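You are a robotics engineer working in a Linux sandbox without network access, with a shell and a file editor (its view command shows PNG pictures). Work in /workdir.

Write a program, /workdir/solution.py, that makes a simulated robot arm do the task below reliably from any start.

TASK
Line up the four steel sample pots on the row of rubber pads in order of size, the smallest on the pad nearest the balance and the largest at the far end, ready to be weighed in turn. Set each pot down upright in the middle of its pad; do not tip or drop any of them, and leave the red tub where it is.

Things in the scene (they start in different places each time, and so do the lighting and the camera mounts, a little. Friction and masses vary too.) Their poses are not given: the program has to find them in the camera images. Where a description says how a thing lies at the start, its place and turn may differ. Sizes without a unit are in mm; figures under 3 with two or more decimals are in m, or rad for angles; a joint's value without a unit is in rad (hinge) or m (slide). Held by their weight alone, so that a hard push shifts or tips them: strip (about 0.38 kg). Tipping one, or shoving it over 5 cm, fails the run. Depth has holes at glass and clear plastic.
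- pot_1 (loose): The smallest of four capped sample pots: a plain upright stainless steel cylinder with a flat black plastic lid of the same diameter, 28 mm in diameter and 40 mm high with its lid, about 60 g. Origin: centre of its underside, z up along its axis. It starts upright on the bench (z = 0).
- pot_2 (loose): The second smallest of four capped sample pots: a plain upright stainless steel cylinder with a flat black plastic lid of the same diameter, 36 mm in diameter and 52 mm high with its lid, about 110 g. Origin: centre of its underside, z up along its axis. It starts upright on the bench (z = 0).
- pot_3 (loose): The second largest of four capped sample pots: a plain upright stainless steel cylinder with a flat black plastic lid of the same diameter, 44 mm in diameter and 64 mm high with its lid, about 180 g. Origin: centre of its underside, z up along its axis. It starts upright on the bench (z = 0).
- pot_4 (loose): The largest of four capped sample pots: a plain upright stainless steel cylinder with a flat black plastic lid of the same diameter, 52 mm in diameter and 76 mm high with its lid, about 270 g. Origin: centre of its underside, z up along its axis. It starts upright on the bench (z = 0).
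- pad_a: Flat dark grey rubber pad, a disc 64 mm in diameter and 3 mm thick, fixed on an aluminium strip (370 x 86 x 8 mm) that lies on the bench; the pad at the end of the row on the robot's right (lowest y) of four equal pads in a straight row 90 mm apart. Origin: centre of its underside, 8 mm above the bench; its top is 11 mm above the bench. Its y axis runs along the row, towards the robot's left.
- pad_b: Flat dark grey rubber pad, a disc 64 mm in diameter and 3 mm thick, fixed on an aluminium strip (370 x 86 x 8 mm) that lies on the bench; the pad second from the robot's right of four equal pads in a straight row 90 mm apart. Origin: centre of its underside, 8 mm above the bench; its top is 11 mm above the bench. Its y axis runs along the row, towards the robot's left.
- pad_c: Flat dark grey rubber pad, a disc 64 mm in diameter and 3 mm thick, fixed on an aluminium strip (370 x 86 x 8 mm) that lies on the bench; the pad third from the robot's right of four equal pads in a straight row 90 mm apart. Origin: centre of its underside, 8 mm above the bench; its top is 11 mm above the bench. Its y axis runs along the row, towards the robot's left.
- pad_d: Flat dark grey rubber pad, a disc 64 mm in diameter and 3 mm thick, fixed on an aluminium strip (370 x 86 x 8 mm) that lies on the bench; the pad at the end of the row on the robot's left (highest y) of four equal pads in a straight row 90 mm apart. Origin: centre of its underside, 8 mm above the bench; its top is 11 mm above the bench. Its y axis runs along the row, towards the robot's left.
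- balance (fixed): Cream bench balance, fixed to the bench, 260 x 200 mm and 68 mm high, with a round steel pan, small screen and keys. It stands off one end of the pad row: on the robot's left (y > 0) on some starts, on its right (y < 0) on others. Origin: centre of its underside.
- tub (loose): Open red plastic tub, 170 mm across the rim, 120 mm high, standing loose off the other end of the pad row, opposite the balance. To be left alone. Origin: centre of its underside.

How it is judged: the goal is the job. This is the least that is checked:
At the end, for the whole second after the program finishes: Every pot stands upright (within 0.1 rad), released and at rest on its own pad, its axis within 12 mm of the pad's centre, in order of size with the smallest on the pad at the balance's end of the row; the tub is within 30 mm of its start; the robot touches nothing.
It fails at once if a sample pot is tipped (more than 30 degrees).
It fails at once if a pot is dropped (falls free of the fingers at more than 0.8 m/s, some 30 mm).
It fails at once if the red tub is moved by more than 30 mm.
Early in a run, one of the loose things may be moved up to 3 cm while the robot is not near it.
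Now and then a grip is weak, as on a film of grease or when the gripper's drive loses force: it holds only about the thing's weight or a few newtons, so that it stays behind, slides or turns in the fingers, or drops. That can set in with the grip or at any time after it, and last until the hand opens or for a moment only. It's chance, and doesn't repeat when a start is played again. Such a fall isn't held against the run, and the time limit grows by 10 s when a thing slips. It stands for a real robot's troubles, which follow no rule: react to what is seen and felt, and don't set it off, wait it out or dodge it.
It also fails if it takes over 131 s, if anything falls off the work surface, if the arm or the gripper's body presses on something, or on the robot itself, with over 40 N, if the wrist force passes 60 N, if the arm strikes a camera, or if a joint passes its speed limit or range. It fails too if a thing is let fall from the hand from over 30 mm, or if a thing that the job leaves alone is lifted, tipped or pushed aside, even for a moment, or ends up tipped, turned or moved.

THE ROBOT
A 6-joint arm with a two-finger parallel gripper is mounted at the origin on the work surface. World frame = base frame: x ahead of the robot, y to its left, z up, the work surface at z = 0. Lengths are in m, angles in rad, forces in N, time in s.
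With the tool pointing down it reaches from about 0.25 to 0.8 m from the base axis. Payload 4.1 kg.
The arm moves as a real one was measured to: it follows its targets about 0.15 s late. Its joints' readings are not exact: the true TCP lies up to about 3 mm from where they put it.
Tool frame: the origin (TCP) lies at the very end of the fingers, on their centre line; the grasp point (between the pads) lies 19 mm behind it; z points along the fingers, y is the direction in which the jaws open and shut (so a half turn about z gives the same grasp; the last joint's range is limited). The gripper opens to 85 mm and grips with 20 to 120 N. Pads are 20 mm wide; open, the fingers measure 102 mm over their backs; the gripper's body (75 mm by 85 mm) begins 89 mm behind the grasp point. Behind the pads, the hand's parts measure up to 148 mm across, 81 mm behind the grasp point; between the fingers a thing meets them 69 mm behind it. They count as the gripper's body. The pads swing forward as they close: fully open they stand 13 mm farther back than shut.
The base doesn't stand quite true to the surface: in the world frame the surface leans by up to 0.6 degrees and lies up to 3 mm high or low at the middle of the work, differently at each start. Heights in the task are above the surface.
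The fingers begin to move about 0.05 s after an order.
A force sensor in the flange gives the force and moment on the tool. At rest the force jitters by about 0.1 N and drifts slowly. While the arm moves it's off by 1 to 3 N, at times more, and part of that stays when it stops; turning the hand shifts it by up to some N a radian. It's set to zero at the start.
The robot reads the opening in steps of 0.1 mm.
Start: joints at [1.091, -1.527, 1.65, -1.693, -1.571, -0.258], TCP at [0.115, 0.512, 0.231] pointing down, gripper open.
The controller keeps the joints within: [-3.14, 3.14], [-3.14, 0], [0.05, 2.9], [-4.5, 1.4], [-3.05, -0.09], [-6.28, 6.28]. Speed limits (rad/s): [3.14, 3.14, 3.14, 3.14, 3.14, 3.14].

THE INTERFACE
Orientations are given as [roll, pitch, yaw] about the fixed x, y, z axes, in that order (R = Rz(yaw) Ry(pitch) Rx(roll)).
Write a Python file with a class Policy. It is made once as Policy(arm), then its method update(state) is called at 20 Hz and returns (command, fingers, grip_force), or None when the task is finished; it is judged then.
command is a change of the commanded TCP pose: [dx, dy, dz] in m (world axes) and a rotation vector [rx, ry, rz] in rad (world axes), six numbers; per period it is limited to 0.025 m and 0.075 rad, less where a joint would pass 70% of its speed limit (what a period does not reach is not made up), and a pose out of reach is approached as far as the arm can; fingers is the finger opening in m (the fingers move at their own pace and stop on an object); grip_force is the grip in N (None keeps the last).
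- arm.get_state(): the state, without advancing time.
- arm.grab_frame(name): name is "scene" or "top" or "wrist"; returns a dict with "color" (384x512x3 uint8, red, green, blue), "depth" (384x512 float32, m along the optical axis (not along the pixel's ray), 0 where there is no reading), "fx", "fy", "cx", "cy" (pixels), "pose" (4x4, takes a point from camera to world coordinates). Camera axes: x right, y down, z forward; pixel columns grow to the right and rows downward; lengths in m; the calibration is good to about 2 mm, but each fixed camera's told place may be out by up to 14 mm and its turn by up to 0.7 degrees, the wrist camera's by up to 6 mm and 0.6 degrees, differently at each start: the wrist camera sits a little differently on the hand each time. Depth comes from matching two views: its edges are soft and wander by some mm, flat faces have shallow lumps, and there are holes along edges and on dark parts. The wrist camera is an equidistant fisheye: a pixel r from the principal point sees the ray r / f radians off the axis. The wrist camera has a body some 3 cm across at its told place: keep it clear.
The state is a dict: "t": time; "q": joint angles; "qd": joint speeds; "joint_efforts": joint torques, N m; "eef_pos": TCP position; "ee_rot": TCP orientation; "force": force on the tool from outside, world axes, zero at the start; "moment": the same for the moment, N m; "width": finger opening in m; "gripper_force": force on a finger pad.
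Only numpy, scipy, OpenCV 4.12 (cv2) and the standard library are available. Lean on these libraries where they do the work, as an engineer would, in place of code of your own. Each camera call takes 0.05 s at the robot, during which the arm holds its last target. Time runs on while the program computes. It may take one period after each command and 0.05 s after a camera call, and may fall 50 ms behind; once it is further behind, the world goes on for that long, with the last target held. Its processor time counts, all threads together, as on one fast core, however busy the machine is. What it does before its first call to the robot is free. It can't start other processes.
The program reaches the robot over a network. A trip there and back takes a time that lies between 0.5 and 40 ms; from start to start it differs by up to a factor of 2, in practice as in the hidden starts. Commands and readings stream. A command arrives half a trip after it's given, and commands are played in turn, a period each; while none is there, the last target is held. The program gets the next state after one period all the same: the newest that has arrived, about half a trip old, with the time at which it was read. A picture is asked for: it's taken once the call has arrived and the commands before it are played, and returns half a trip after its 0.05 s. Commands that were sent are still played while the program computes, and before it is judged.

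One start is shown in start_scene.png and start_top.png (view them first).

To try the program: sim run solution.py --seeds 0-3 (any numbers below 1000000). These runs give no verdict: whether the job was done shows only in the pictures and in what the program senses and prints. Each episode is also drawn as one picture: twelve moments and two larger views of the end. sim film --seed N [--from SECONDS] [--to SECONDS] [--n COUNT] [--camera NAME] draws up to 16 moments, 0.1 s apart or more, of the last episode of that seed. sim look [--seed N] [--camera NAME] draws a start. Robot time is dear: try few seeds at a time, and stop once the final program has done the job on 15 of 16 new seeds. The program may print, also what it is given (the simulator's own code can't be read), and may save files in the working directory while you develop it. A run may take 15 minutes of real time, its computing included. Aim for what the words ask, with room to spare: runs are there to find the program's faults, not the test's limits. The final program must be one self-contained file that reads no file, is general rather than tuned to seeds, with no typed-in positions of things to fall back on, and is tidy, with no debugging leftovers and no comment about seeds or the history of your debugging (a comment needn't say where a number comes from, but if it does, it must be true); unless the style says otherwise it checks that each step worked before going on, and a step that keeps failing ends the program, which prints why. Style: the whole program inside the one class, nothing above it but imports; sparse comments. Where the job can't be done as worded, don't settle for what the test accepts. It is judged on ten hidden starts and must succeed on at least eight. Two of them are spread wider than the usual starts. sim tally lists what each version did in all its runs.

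View /workdir/start_scene.png

View /workdir/start_top.png

```bash
cd /workdir; ls -la; sim --help; sim run --help; sim look --help; sim film --help; nproc; python3 -c "import cv2,scipy;print(cv2.__version__,scipy.__version__)"; python3 -c "import matplotlib"
```

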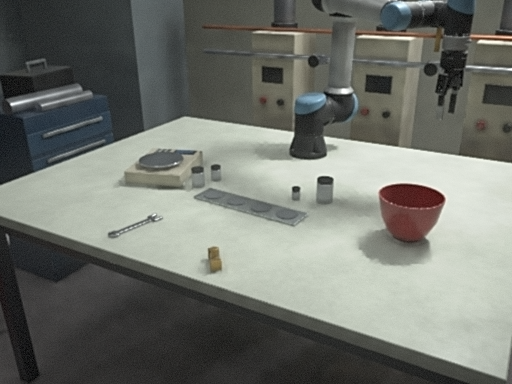

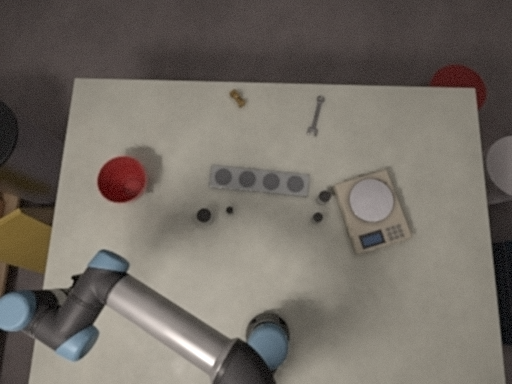

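```text
total 548
drwxr-xr-x  3 agent agent   4096 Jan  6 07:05 .
drwxr-xr-x 23 root  root    4096 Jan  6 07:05 ..
drwxr-xr-x  2 agent agent   4096 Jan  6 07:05 pics
-rw-r--r--  1 agent agent 275878 Jan  1  1970 start_scene.png
-rw-r--r--  1 agent agent 266917 Jan  1  1970 start_top.png
usage: sim [-h] {run,look,film,tally} ...

positional arguments:
  {run,look,film,tally}

options:
  -h, --help            show this help message and exit
usage: sim run [-h] [--seeds SEEDS] [--film] program

positional arguments:
  program

options:
  -h, --help     show this help message and exit
  --seeds SEEDS
  --film
usage: sim look [-h] [--seed SEED] [--camera CAMERA]

options:
  -h, --help       show this help message and exit
  --seed SEED
  --camera CAMERA
usage: sim film [-h] [--seed SEED] [--from START] [--to STOP] [--n N]
                [--camera CAMERA]

options:
  -h, --help       show this help message and exit
  --seed SEED
  --from START
  --to STOP
  --n N
  --camera CAMERA
4
4.12.0 1.16.1
Traceback (most recent call last):
  File "<string>", line 1, in <module>
    import matplotlib
ModuleNotFoundError: No module named 'matplotlib'
```

```bash
cd /workdir; for s in 1 2 3 4 5 6 7 8 9 10 11 12; do sim look --seed $s --camera top; done; ls pics
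```

```bash
cd /workdir; mkdir -p data; cat > probe.py <<'E'
import numpy as np, pickle, time
from scipy.spatial.transform import Rotation as R
class Policy:
    def __init__(s, arm):
        s.arm=arm; s.g=s.run(); s.log=[]; s.fr=[]
    def update(s,st):
        s.st=st; s.log.append(st)
        return next(s.g,None)
    def grab(s,n):
        f=s.arm.grab_frame(n); f['name']=n; f['st']=s.arm.get_state(); s.fr.append(f)
    def move(s,p,yaw):
        p=np.array(p); r=R.from_euler('xyz',[np.pi,0,yaw])
        d=p-s.p; rv=(r*s.r.inv()).as_rotvec()
        n=int(max(np.linalg.norm(d)/0.012,np.linalg.norm(rv)/0.04,10))
        u=np.diff((1-np.cos(np.linspace(0,np.pi,n+1)))/2)
        for k in u: yield np.r_[d*k,rv*k],0.085,None
        s.p=p;s.r=r
        for k in range(12): yield np.zeros(6),0.085,None
        print(s.st['t'],p,s.st['eef_pos'],s.st['ee_rot'],s.st['q'],s.st['force'])
    def run(s):
        print(s.st)
        s.p=np.array(s.st['eef_pos']); s.r=R.from_euler('xyz',s.st['ee_rot'])
        y0=s.st['ee_rot'][2]
        for n in ('top','top','top','scene','scene','wrist'): s.grab(n)
        for p,y in (([0.35,0.2,0.28],y0),([0.45,0.,0.28],y0),([0.45,0.,0.28],np.pi/2 if y0>0 else -np.pi/2),([0.45,0.1,0.17],np.pi/2 if y0>0 else -np.pi/2),([0.45,-0.1,0.17],np.pi/2 if y0>0 else -np.pi/2)):
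            yield from s.move(p,y)
            s.grab('wrist')
        s.grab('top');s.grab('scene')
        pickle.dump((s.fr,s.log),open('data/probe_%d.pkl'%int(abs(s.fr[0]['pose'][0,3])*1e6),'wb'))
E
sim run probe.py --seeds 0; ls data
```

```text
picture: /workdir/pics/look_1.png
picture: /workdir/pics/look_2.png
picture: /workdir/pics/look_3.png
picture: /workdir/pics/look_4.png
picture: /workdir/pics/look_5.png
picture: /workdir/pics/look_6.png
picture: /workdir/pics/look_7.png
picture: /workdir/pics/look_8.png
picture: /workdir/pics/look_9.png
picture: /workdir/pics/look_10.png
picture: /workdir/pics/look_11.png
picture: /workdir/pics/look_12.png
look_1.png
look_10.png
look_11.png
look_12.png
look_2.png
look_3.png
look_4.png
look_5.png
look_6.png
look_7.png
look_8.png
look_9.png
```

```text
seed 0: ran (9.37 s)
  peaks (forces smoothed over 0.04 s; joint_speed as a share of its limit): {'wrist_N': 1.8, 'joint_speed': 0.3}
  printed:
    {'t': 0.0, 'q': array([ 1.090896, -1.527108,  1.649616, -1.6932  , -1.5708  , -0.25812 ]), 'qd': array([ 1.37625652e-05, -2.18747631e-04, -1.29585738e-03, -4.16478670e-04,
           -6.51803844e-04, -2.48770625e-04]), 'joint_efforts': array([ 3.95604503e-02, -2.50531450e+01, -2.29255273e+01, -2.55099295e+00,
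           -6.92759240e-03,  1.71796977e-02]), 'eef_pos': array([0.11548783, 0.51212049, 0.23115494]), 'ee_rot': array([-3.14156957e+00,  1.01808248e-04,  1.34901600e+00]), 'force': array([0., 0., 0.]), 'moment': array([-4.26964389e-05, -6.00752536e-04,  3.63401457e-04]), 'gripper_force': 0.0, 'width': 0.085412}
    2.5083 [0.35 0.2  0.28] [0.34999286 0.20000794 0.27999521] [-3.14157539e+00  1.13348208e-05  1.34902800e+00] [ 0.180312 -1.836264  1.79694  -1.531452 -1.5708   -1.168716] [-0.73299142  0.70045846 -0.55819595]
    4.0583 [0.45 0.   0.28] [4.49995971e-01 1.47400818e-05 2.80006467e-01] [-3.14158502e+00 -8.96968506e-06  1.34899200e+00] [-0.30234  -1.718112  1.705008 -1.557684 -1.570788 -1.651332] [-0.31740419  0.54577721 -0.13297446]
    5.2083 [0.45 0.   0.28] [4.49995971e-01 9.34013018e-06 2.80006467e-01] [-3.14158718e+00 -1.04282125e-05  1.57074000e+00] [-0.302352 -1.718112  1.705008 -1.557684 -1.570788 -1.873092] [-1.85972942  0.6171284  -0.40287794]
    6.4583 [0.45 0.1  0.17] [0.44999164 0.10000853 0.17000474] [-3.14157394e+00 -2.18168548e-05  1.57081200e+00] [-0.076272 -1.655064  1.934076 -1.849788 -1.570776 -1.647084] [-1.45202387 -0.05971307 -0.05411403]
    7.9083 [ 0.45 -0.1   0.17] [ 0.4500093  -0.09998938  0.17000954] [3.14156446e+00 6.34289220e-06 1.57077600e+00] [-0.513588 -1.655064  1.934076 -1.849836 -1.570788 -2.084364] [-1.29459782  0.8722159  -0.25313203]
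seed 0 drawn, picture: /workdir/pics/film_1_0.png
1 run
probe_227304.pkl
```

```bash
cd /workdir; python3 - <<'E'
import cv2,numpy as np,pickle
ims=[cv2.imread(f'pics/look_{i}.png') for i in range(1,13)]
print(ims[0].shape)
ims=[cv2.resize(i,(512,384)) for i in ims]
cv2.imwrite('data/looks.png',np.vstack([np.hstack(ims[i:i+4]) for i in (0,4,8)]))
fr,log=pickle.load(open('data/probe_227304.pkl','rb'))
np.set_printoptions(precision=4,suppress=True)
from scipy.spatial.transform import Rotation as R
rows=[]
for f in fr:
    print(f['name'],f['fx'],f['fy'],f['cx'],f['cy'],f['st']['t'],list(f.keys()));print(f['pose'])
    if f['name']=='wrist':
        T=np.eye(4);T[:3,:3]=R.from_euler('xyz',f['st']['ee_rot']).as_matrix();T[:3,3]=f['st']['eef_pos'];print(np.linalg.inv(T)@f['pose'])
for i in (0,3,7,8,9,10):
    f=fr[i];d=f['depth'];m=d>0
    lo,hi=np.percentile(d[m],[5,75])
    c=cv2.applyColorMap(np.clip((d-lo)/(hi-lo)*255,0,255).astype('u1'),cv2.COLORMAP_TURBO);c[~m]=0
    rows.append(np.hstack([f['color'][...,::-1],c]))
cv2.imwrite('data/a.png',np.vstack([np.hstack(rows[i:i+2]) for i in (0,2,4)]))
E
```

View /workdir/data/looks.png

View /workdir/data/a.png

```text
(384, 512, 3)
top 365.75476482972454 365.75476482972454 258.4497914777687 193.58549721866967 0.05 ['color', 'depth', 'fx', 'fy', 'cx', 'cy', 'pose', 'name', 'st']
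[[-0.028  -0.9762  0.2152  0.2273]
 [-0.9996  0.0292  0.0022  0.0252]
 [-0.0084 -0.2151 -0.9766  1.3341]
 [ 0.      0.      0.      1.    ]]
top 365.75476482972454 365.75476482972454 258.4497914777687 193.58549721866967 0.1 ['color', 'depth', 'fx', 'fy', 'cx', 'cy', 'pose', 'name', 'st']
[[-0.028  -0.9762  0.2152  0.2273]
 [-0.9996  0.0292  0.0022  0.0252]
 [-0.0084 -0.2151 -0.9766  1.3341]
 [ 0.      0.      0.      1.    ]]
top 365.75476482972454 365.75476482972454 258.4497914777687 193.58549721866967 0.15 ['color', 'depth', 'fx', 'fy', 'cx', 'cy', 'pose', 'name', 'st']
[[-0.028  -0.9762  0.2152  0.2273]
 [-0.9996  0.0292  0.0022  0.0252]
 [-0.0084 -0.2151 -0.9766  1.3341]
 [ 0.      0.      0.      1.    ]]
scene 496.3894880737561 496.3894880737561 257.3777642969274 193.3897326888587 0.2083 ['color', 'depth', 'fx', 'fy', 'cx', 'cy', 'pose', 'name', 'st']
[[-0.5086  0.3291 -0.7956  1.7278]
 [ 0.8608  0.2152 -0.4612  0.7663]
 [ 0.0194 -0.9195 -0.3927  0.6524]
 [ 0.      0.      0.      1.    ]]
scene 496.3894880737561 496.3894880737561 257.3777642969274 193.3897326888587 0.2583 ['color', 'depth', 'fx', 'fy', 'cx', 'cy', 'pose', 'name', 'st']
[[-0.5086  0.3291 -0.7956  1.7278]
 [ 0.8608  0.2152 -0.4612  0.7663]
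 [ 0.0194 -0.9195 -0.3927  0.6524]
 [ 0.      0.      0.      1.    ]]
wrist 308.5491683073668 308.5491683073668 253.6376371603615 191.11454498625315 0.3083 ['color', 'depth', 'fx', 'fy', 'cx', 'cy', 'pose', 'name', 'st']
[[ 0.9753 -0.2146 -0.0532  0.1549]
 [-0.2211 -0.9474 -0.2315  0.5761]
 [-0.0007  0.2375 -0.9714  0.419 ]
 [ 0.      0.      0.      1.    ]]
[[-0.0011 -0.9714 -0.2374  0.0711]
 [ 1.     -0.0009 -0.0009  0.0243]
 [ 0.0007 -0.2374  0.9714 -0.1879]
 [ 0.      0.      0.      1.    ]]
wrist 308.5491683073668 308.5491683073668 253.6376371603615 191.11454498625315 2.5583 ['color', 'depth', 'fx', 'fy', 'cx', 'cy', 'pose', 'name', 'st']
[[ 0.9753 -0.2146 -0.0531  0.3894]
 [-0.2211 -0.9474 -0.2314  0.264 ]
 [-0.0007  0.2374 -0.9714  0.4679]
 [ 0.      0.      0.      1.    ]]
[[-0.0011 -0.9714 -0.2374  0.0711]
 [ 1.     -0.0009 -0.0009  0.0243]
 [ 0.0006 -0.2374  0.9714 -0.1879]
 [ 0.      0.      0.      1.    ]]
wrist 308.5491683073668 308.5491683073668 253.6376371603615 191.11454498625315 4.1083 ['color', 'depth', 'fx', 'fy', 'cx', 'cy', 'pose', 'name', 'st']
[[ 0.9753 -0.2146 -0.0531  0.4894]
 [-0.2211 -0.9474 -0.2314  0.064 ]
 [-0.0007  0.2374 -0.9714  0.4679]
 [ 0.      0.      0.      1.    ]]
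[[-0.0011 -0.9714 -0.2374  0.0711]
 [ 1.     -0.001  -0.0009  0.0243]
 [ 0.0006 -0.2374  0.9714 -0.1879]
 [ 0.      0.      0.      1.    ]]
wrist 308.5491683073668 308.5491683073668 253.6376371603615 191.11454498625315 5.2583 ['color', 'depth', 'fx', 'fy', 'cx', 'cy', 'pose', 'name', 'st']
[[ 1.     -0.001  -0.0009  0.4744]
 [-0.0012 -0.9714 -0.2374  0.0711]
 [-0.0007  0.2374 -0.9714  0.4679]
 [ 0.      0.      0.      1.    ]]
[[-0.0011 -0.9714 -0.2374  0.0711]
 [ 1.     -0.0009 -0.0009  0.0243]
 [ 0.0007 -0.2374  0.9714 -0.1879]
 [ 0.      0.      0.      1.    ]]
wrist 308.5491683073668 308.5491683073668 253.6376371603615 191.11454498625315 6.5083 ['color', 'depth', 'fx', 'fy', 'cx', 'cy', 'pose', 'name', 'st']
[[ 1.     -0.0009 -0.0009  0.4744]
 [-0.0011 -0.9714 -0.2374  0.1711]
 [-0.0007  0.2374 -0.9714  0.3579]
 [ 0.      0.      0.      1.    ]]
[[-0.0011 -0.9714 -0.2374  0.0711]
 [ 1.     -0.0009 -0.0009  0.0243]
 [ 0.0006 -0.2374  0.9714 -0.1879]
 [ 0.      0.      0.      1.    ]]
wrist 308.5491683073668 308.5491683073668 253.6376371603615 191.11454498625315 7.9667 ['color', 'depth', 'fx', 'fy', 'cx', 'cy', 'pose', 'name', 'st']
[[ 1.     -0.001  -0.0009  0.4744]
 [-0.0011 -0.9714 -0.2374 -0.0289]
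 [-0.0007  0.2374 -0.9714  0.3579]
 [ 0.      0.      0.      1.    ]]
[[-0.0011 -0.9714 -0.2374  0.0711]
 [ 1.     -0.0009 -0.0009  0.0243]
 [ 0.0007 -0.2374  0.9714 -0.1879]
 [ 0.      0.      0.      1.    ]]
top 365.75476482972454 365.75476482972454 258.4497914777687 193.58549721866967 8.0167 ['color', 'depth', 'fx', 'fy', 'cx', 'cy', 'pose', 'name', 'st']
[[-0.028  -0.9762  0.2152  0.2273]
 [-0.9996  0.0292  0.0022  0.0252]
 [-0.0084 -0.2151 -0.9766  1.3341]
 [ 0.      0.      0.      1.    ]]
scene 496.3894880737561 496.3894880737561 257.3777642969274 193.3897326888587 8.0667 ['color', 'depth', 'fx', 'fy', 'cx', 'cy', 'pose', 'name', 'st']
[[-0.5086  0.3291 -0.7956  1.7278]
 [ 0.8608  0.2152 -0.4612  0.7663]
 [ 0.0194 -0.9195 -0.3927  0.6524]
 [ 0.      0.      0.      1.    ]]
```

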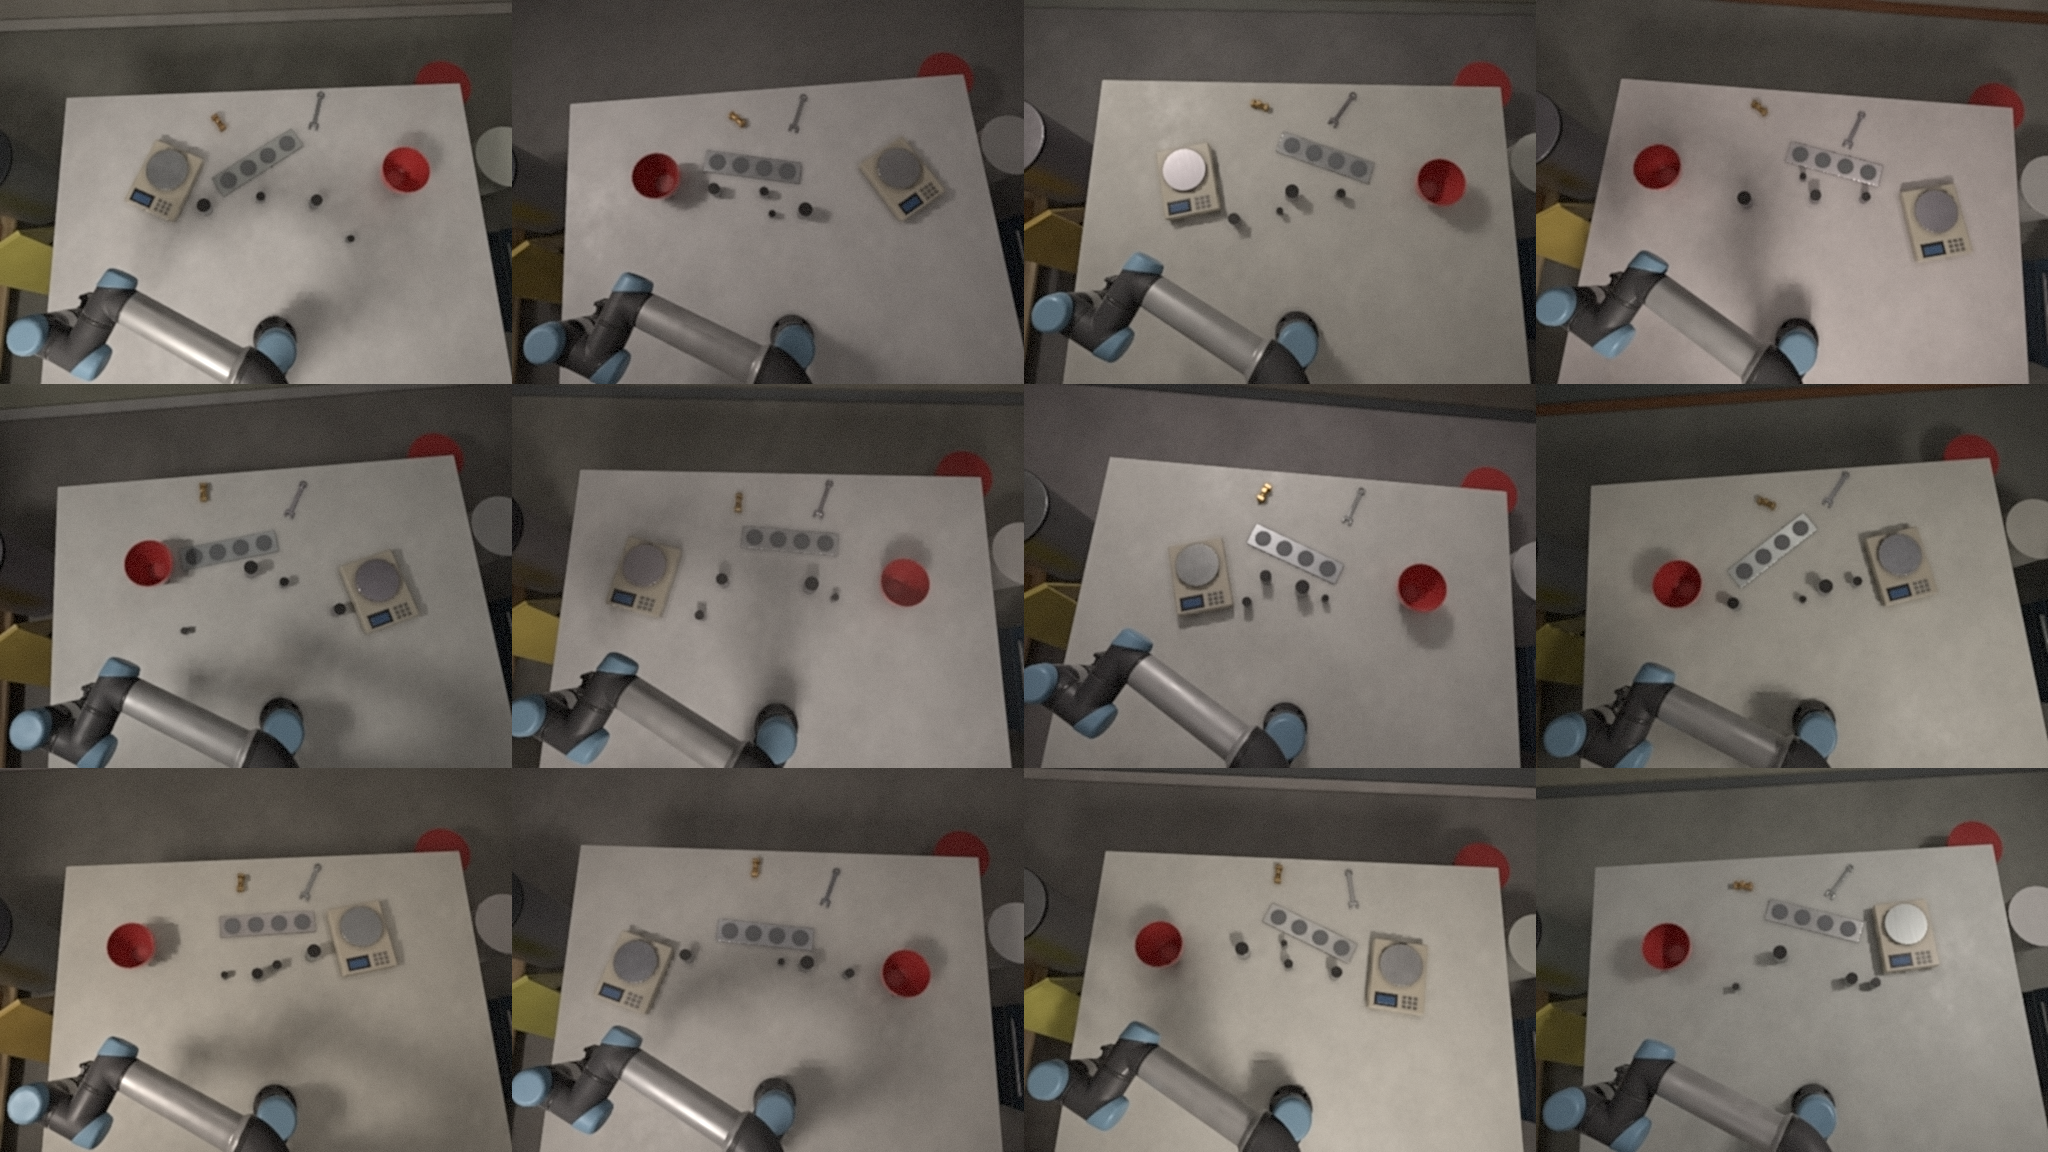

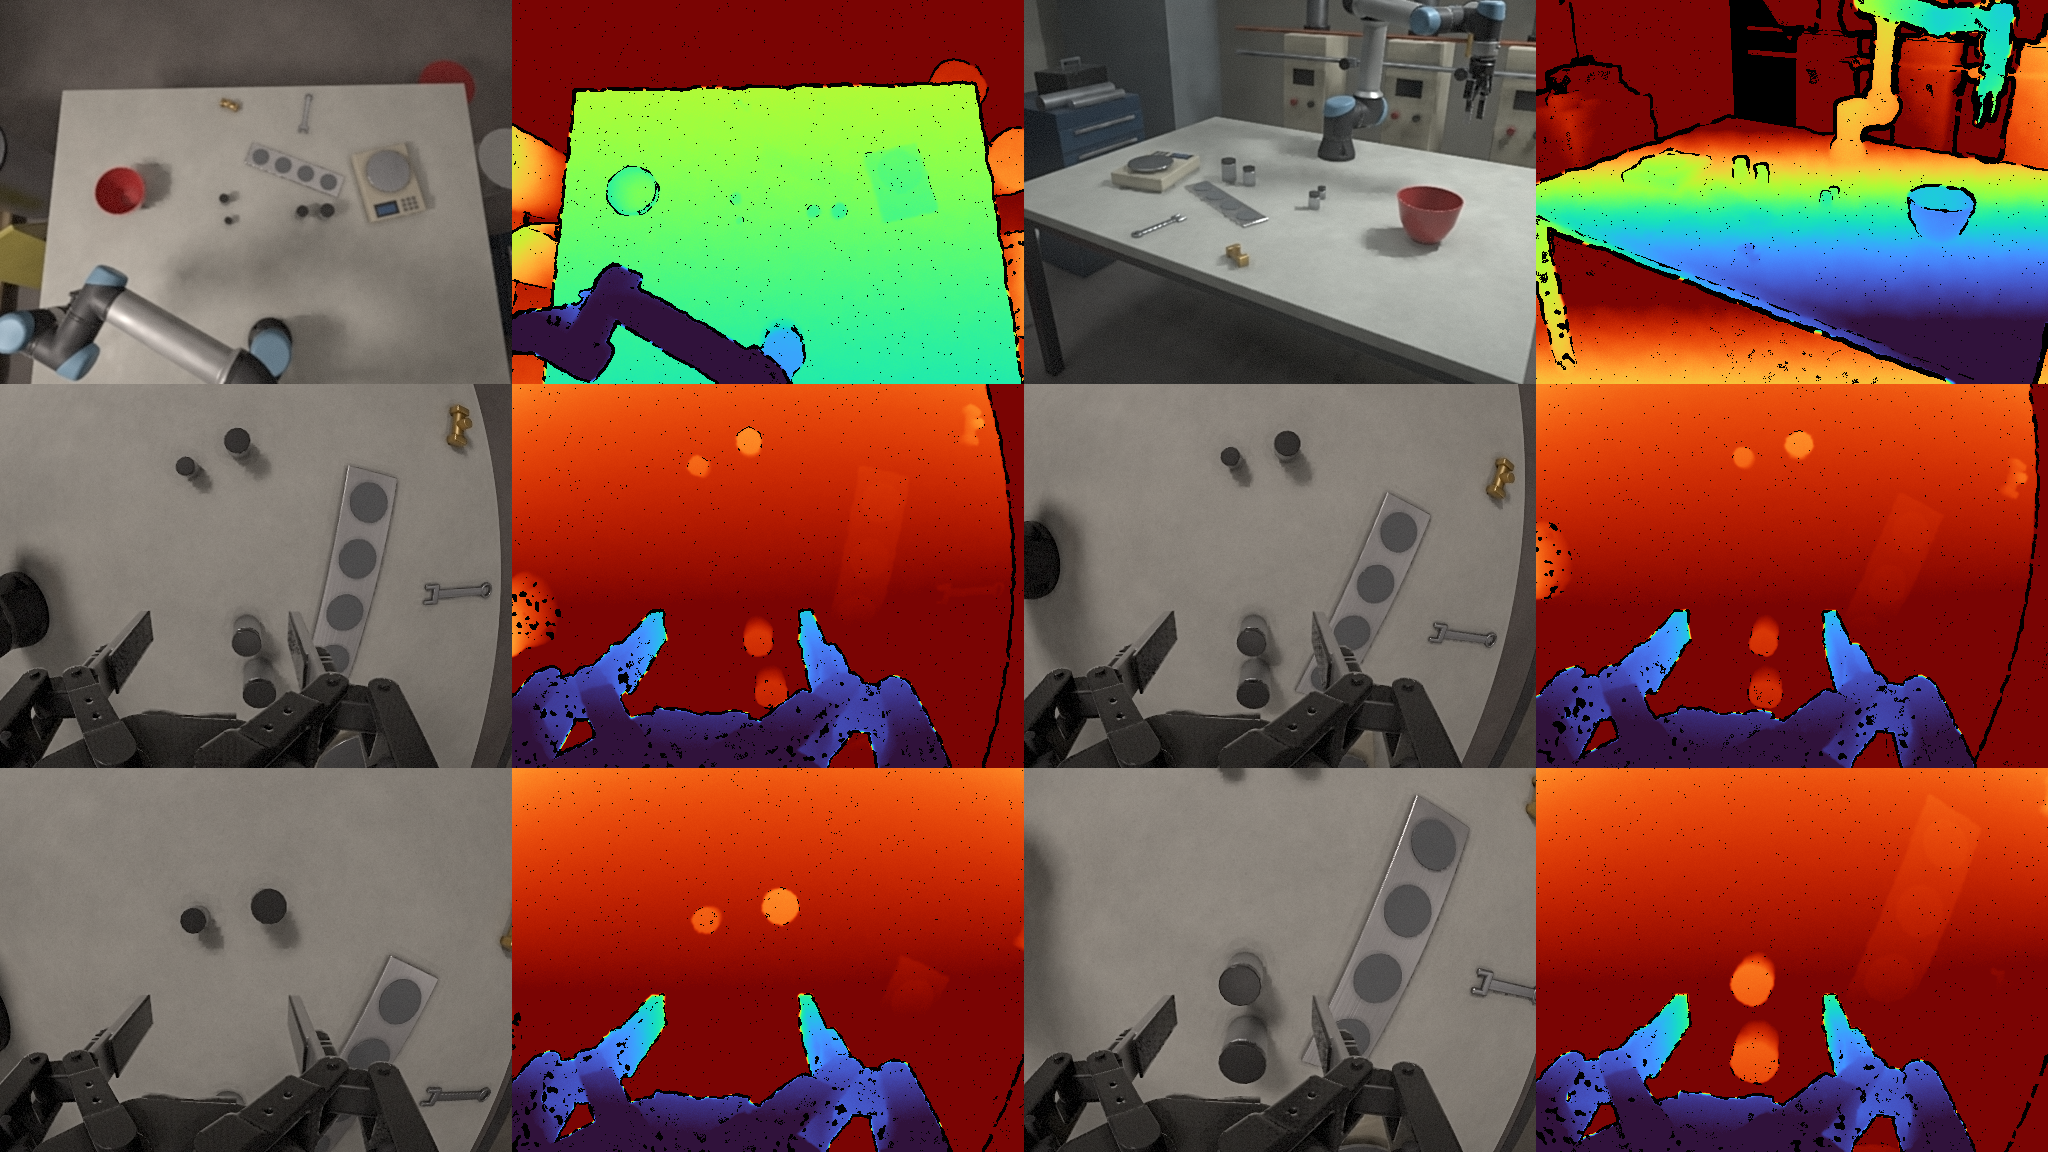

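```bash
cd /workdir; cat > an1.py <<'E'
import cv2,numpy as np,pickle
from scipy.spatial.transform import Rotation as R
np.set_printoptions(precision=4,suppress=True)
fr,log=pickle.load(open('data/probe_227304.pkl','rb'))
def cloud(f):
    v,u=np.mgrid[:384,:512];a=(u-f['cx'])/f['fx'];b=(v-f['cy'])/f['fy']
    if f['name']=='wrist':
        r=np.hypot(a,b);k=np.tan(r)/r;a=a*k;b=b*k
    P=np.dstack([a,b,np.ones_like(a)])*f['depth'][...,None]
    return P@f['pose'][:3,:3].T+f['pose'][:3,3]
ims=[]
for i in (0,1,7,8,9,10):
    f=fr[i];P=cloud(f);ok=f['depth']>0;m=ok&(abs(P[...,2])<.04)
    A=np.dstack([P[...,:2],np.ones((384,512))])
    for t in (.015,.008,.004,.003):
        c=np.linalg.lstsq(A[m],P[m][:,2],rcond=None)[0];h=P[...,2]-A@c;m=ok&(abs(h)<t)
    print(f['name'],c,h[m].std())
    im=cv2.applyColorMap(np.clip((h+.005)/.02*255,0,255).astype('u1'),cv2.COLORMAP_TURBO);im[~ok]=0;ims.append(im)
    n,l,s,ce=cv2.connectedComponentsWithStats((ok&(h>.025)&(h<.1)).astype('u1'))
    for k in range(1,n):
        if 15<s[k,4]<3000: print('  ',s[k,4],P[l==k].mean(0),np.percentile(h[l==k],[50,80]))
cv2.imwrite('data/a.png',np.vstack([np.hstack(ims[:3]),np.hstack(ims[3:])]))
f=fr[8];P=cloud(f);Q=(P-f['st']['eef_pos'])@R.from_euler('xyz',f['st']['ee_rot']).as_matrix()
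Q=Q[(f['depth']>0)&(Q[...,2]<0.02)]
for z in np.arange(0.01,-.13,-.005):
    q=Q[(Q[:,2]<z)&(Q[:,2]>z-.005)]
    if len(q)>5: print(round(z,3),len(q),np.percentile(q[:,0],[1,99]),np.percentile(q[:,1],[1,99]))
for s in log[:50:2]: print(s['t'],s['eef_pos'],s['force'])
E
python3 an1.py
```

View /workdir/data/a.png

```text
top [-0.0035  0.0076  0.0115] 0.0016365578723077114
   44 [0.8683 0.1303 0.0398] [0.0291 0.034 ]
   18 [0.5973 0.5626 0.0895] [0.0871 0.0935]
   17 [0.6127 0.508  0.0913] [0.0873 0.0906]
   1107 [0.5323 0.5213 0.0751] [0.0603 0.0848]
   104 [0.4974 0.153  0.0564] [0.0488 0.0535]
   219 [ 0.4376 -0.2076  0.0713] [0.0707 0.0755]
   142 [ 0.4388 -0.1202  0.0648] [0.06  0.067]
   30 [0.4189 0.1438 0.0445] [0.0327 0.0376]
   262 [0.0586 0.0227 0.0655] [0.0502 0.0702]
   31 [ 0.0432 -0.0543  0.0516] [0.0347 0.0536]
top [-0.0037  0.0077  0.0116] 0.0016377759111629586
   37 [0.8769 0.1405 0.0402] [0.0294 0.0355]
   23 [0.6026 0.5448 0.0968] [0.0898 0.098 ]
   1158 [0.5292 0.5237 0.0759] [0.0616 0.0864]
   94 [0.4954 0.1552 0.0553] [0.0471 0.0524]
   215 [ 0.4357 -0.2044  0.0739] [0.0718 0.077 ]
   151 [ 0.4388 -0.1181  0.0654] [0.0611 0.0669]
   38 [0.4172 0.1427 0.0453] [0.0337 0.0394]
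   279 [0.0522 0.0097 0.0657] [0.0517 0.0739]
wrist [-0.0095  0.0025  0.0087] 0.0009308409327863869
   207 [0.8648 0.1442 0.0337] [0.0294 0.0415]
   543 [0.4852 0.1486 0.0536] [0.0515 0.0526]
   74 [0.8509 0.1115 0.0278] [0.0268 0.0281]
   330 [0.4093 0.135  0.0428] [0.0393 0.0403]
   1774 [ 0.0486 -0.0076  0.0658] [0.0555 0.078 ]
   907 [ 0.4352 -0.1226  0.06  ] [0.0626 0.064 ]
   1152 [ 0.4352 -0.2036  0.0679] [0.0743 0.0762]
   1075 [ 0.5535 -0.401   0.0695] [0.0679 0.0687]
wrist [-0.0095  0.0005  0.0087] 0.000932929814008811
   597 [0.4861 0.1486 0.0528] [0.0517 0.0527]
   316 [0.41   0.1343 0.0427] [0.0394 0.0403]
   199 [0.8653 0.1423 0.0341] [0.0318 0.0421]
   55 [0.8513 0.11   0.0274] [0.0267 0.0276]
   1346 [ 0.0546 -0.0082  0.059 ] [0.0503 0.0656]
   875 [ 0.4363 -0.1227  0.0604] [0.0628 0.0641]
   1235 [ 0.4368 -0.2054  0.0673] [0.0727 0.076 ]
   783 [ 0.6346 -0.3808  0.0582] [0.0508 0.0675]
wrist [-0.0086  0.0005  0.0089] 0.0008031484408744065
   1044 [0.4882 0.1507 0.0548] [0.0519 0.0526]
   556 [0.4119 0.1365 0.0436] [0.0395 0.0403]
   16 [0.3492 0.0567 0.0577] [0.0478 0.058 ]
wrist [-0.0102  0.0006  0.0086] 0.0008082890574653206
   1660 [ 0.4365 -0.124   0.0627] [0.0634 0.0642]
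   2396 [ 0.437  -0.2045  0.0693] [0.075  0.0762]
   1092 [ 0.5985 -0.3598  0.0576] [0.0506 0.0667]
0.01 14 [-0.0922 -0.0014] [-0.1679  0.054 ]
0.005 10 [-0.1006 -0.0022] [-0.2277  0.0699]
0.0 19 [-0.0809  0.0013] [-0.1464  0.0529]
-0.005 21 [-0.1302  0.0033] [-0.1511  0.0544]
-0.01 54 [-0.078   0.0058] [-0.117  0.141]
-0.015 79 [-0.0792  0.0071] [-0.0582  0.1285]
-0.02 170 [-0.0505  0.007 ] [-0.0641  0.062 ]
-0.025 215 [-0.0443  0.0072] [-0.0744  0.0692]
-0.03 221 [-0.0568  0.0072] [-0.0766  0.0519]
-0.035 235 [-0.0509  0.007 ] [-0.0591  0.0632]
-0.04 245 [-0.0475  0.0072] [-0.0775  0.0878]
-0.045 268 [-0.046   0.0072] [-0.0663  0.0637]
-0.05 298 [-0.0401  0.0074] [-0.0629  0.0632]
-0.055 347 [-0.0222  0.0074] [-0.0949  0.0684]
-0.06 386 [-0.0223  0.0071] [-0.0613  0.0706]
-0.065 505 [-0.026   0.0069] [-0.0814  0.0842]
-0.07 583 [-0.0255  0.0071] [-0.0552  0.0854]
-0.075 613 [-0.0385  0.0073] [-0.0862  0.0732]
-0.08 393 [-0.0476  0.0076] [-0.0955  0.0949]
-0.085 258 [-0.0427  0.009 ] [-0.0899  0.0826]
-0.09 470 [-0.0335  0.0105] [-0.085   0.0817]
-0.095 1213 [-0.0244  0.0105] [-0.0778  0.0776]
-0.1 2911 [-0.0149  0.0104] [-0.0688  0.0748]
-0.105 1682 [-0.0199  0.0138] [-0.0702  0.0757]
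-0.11 2577 [-0.0157  0.0145] [-0.0671  0.0741]
-0.115 3467 [-0.0133  0.0143] [-0.0657  0.0735]
-0.12 3374 [-0.0125  0.0145] [-0.0653  0.0731]
-0.125 2996 [-0.0098  0.0159] [-0.0618  0.0727]
-0.13 3461 [-0.0013  0.017 ] [-0.0581  0.0721]
0.0 [0.1155 0.5121 0.2312] [0. 0. 0.]
0.4083 [0.1156 0.512  0.2312] [-0.5593  0.1037  0.1079]
0.5083 [0.1173 0.5097 0.2315] [-0.9864  1.0379 -0.5022]
0.6083 [0.1224 0.5029 0.2325] [-1.1626  1.2105  0.0095]
0.7083 [0.1316 0.4909 0.2345] [-1.8742  0.7357 -0.0043]
0.8083 [0.1447 0.4739 0.2372] [-1.6639  0.5488 -0.348 ]
0.9083 [0.1612 0.4523 0.2407] [-0.924   0.2837 -1.03  ]
1.0083 [0.1804 0.4271 0.2447] [-0.0548  1.1335 -0.6989]
1.1083 [0.2017 0.3991 0.2492] [-0.3002  1.1181 -0.5211]
1.2083 [0.2242 0.3696 0.2538] [ 0.4294  1.4461 -0.5452]
1.3083 [0.2468 0.3395 0.2585] [-1.8775  0.9236 -0.5997]
1.4083 [0.269  0.3101 0.2631] [-0.2529  1.2288 -0.6586]
1.5083 [0.2896 0.2823 0.2673] [ 0.7392  0.463  -0.5408]
1.6083 [0.3081 0.2574 0.2712] [0.1261 1.0463 0.5165]
1.7083 [0.3237 0.2363 0.2744] [ 0.6372  0.1342 -0.1731]
1.8083 [0.3358 0.2197 0.277 ] [ 0.0044  0.1273 -0.5058]
1.9083 [0.344  0.2084 0.2787] [ 0.5092 -0.6257 -0.0826]
2.0083 [0.3482 0.2026 0.2796] [ 0.1325 -0.0611 -0.1153]
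2.1083 [0.3495 0.2007 0.2799] [-0.4901  0.4309 -0.3975]
2.2083 [0.3499 0.2002 0.28  ] [-0.8728  0.7105 -0.3974]
2.3083 [0.35   0.2001 0.28  ] [-0.5693  0.7478 -0.5462]
2.4083 [0.35 0.2  0.28] [-0.4336  0.6316 -0.6518]
2.5083 [0.35 0.2  0.28] [-0.733   0.7005 -0.5582]
2.6583 [0.3502 0.1997 0.28  ] [-0.6958  1.2562 -0.3626]
2.7583 [0.3524 0.1952 0.28  ] [-0.3903  2.3508 -0.7396]
```

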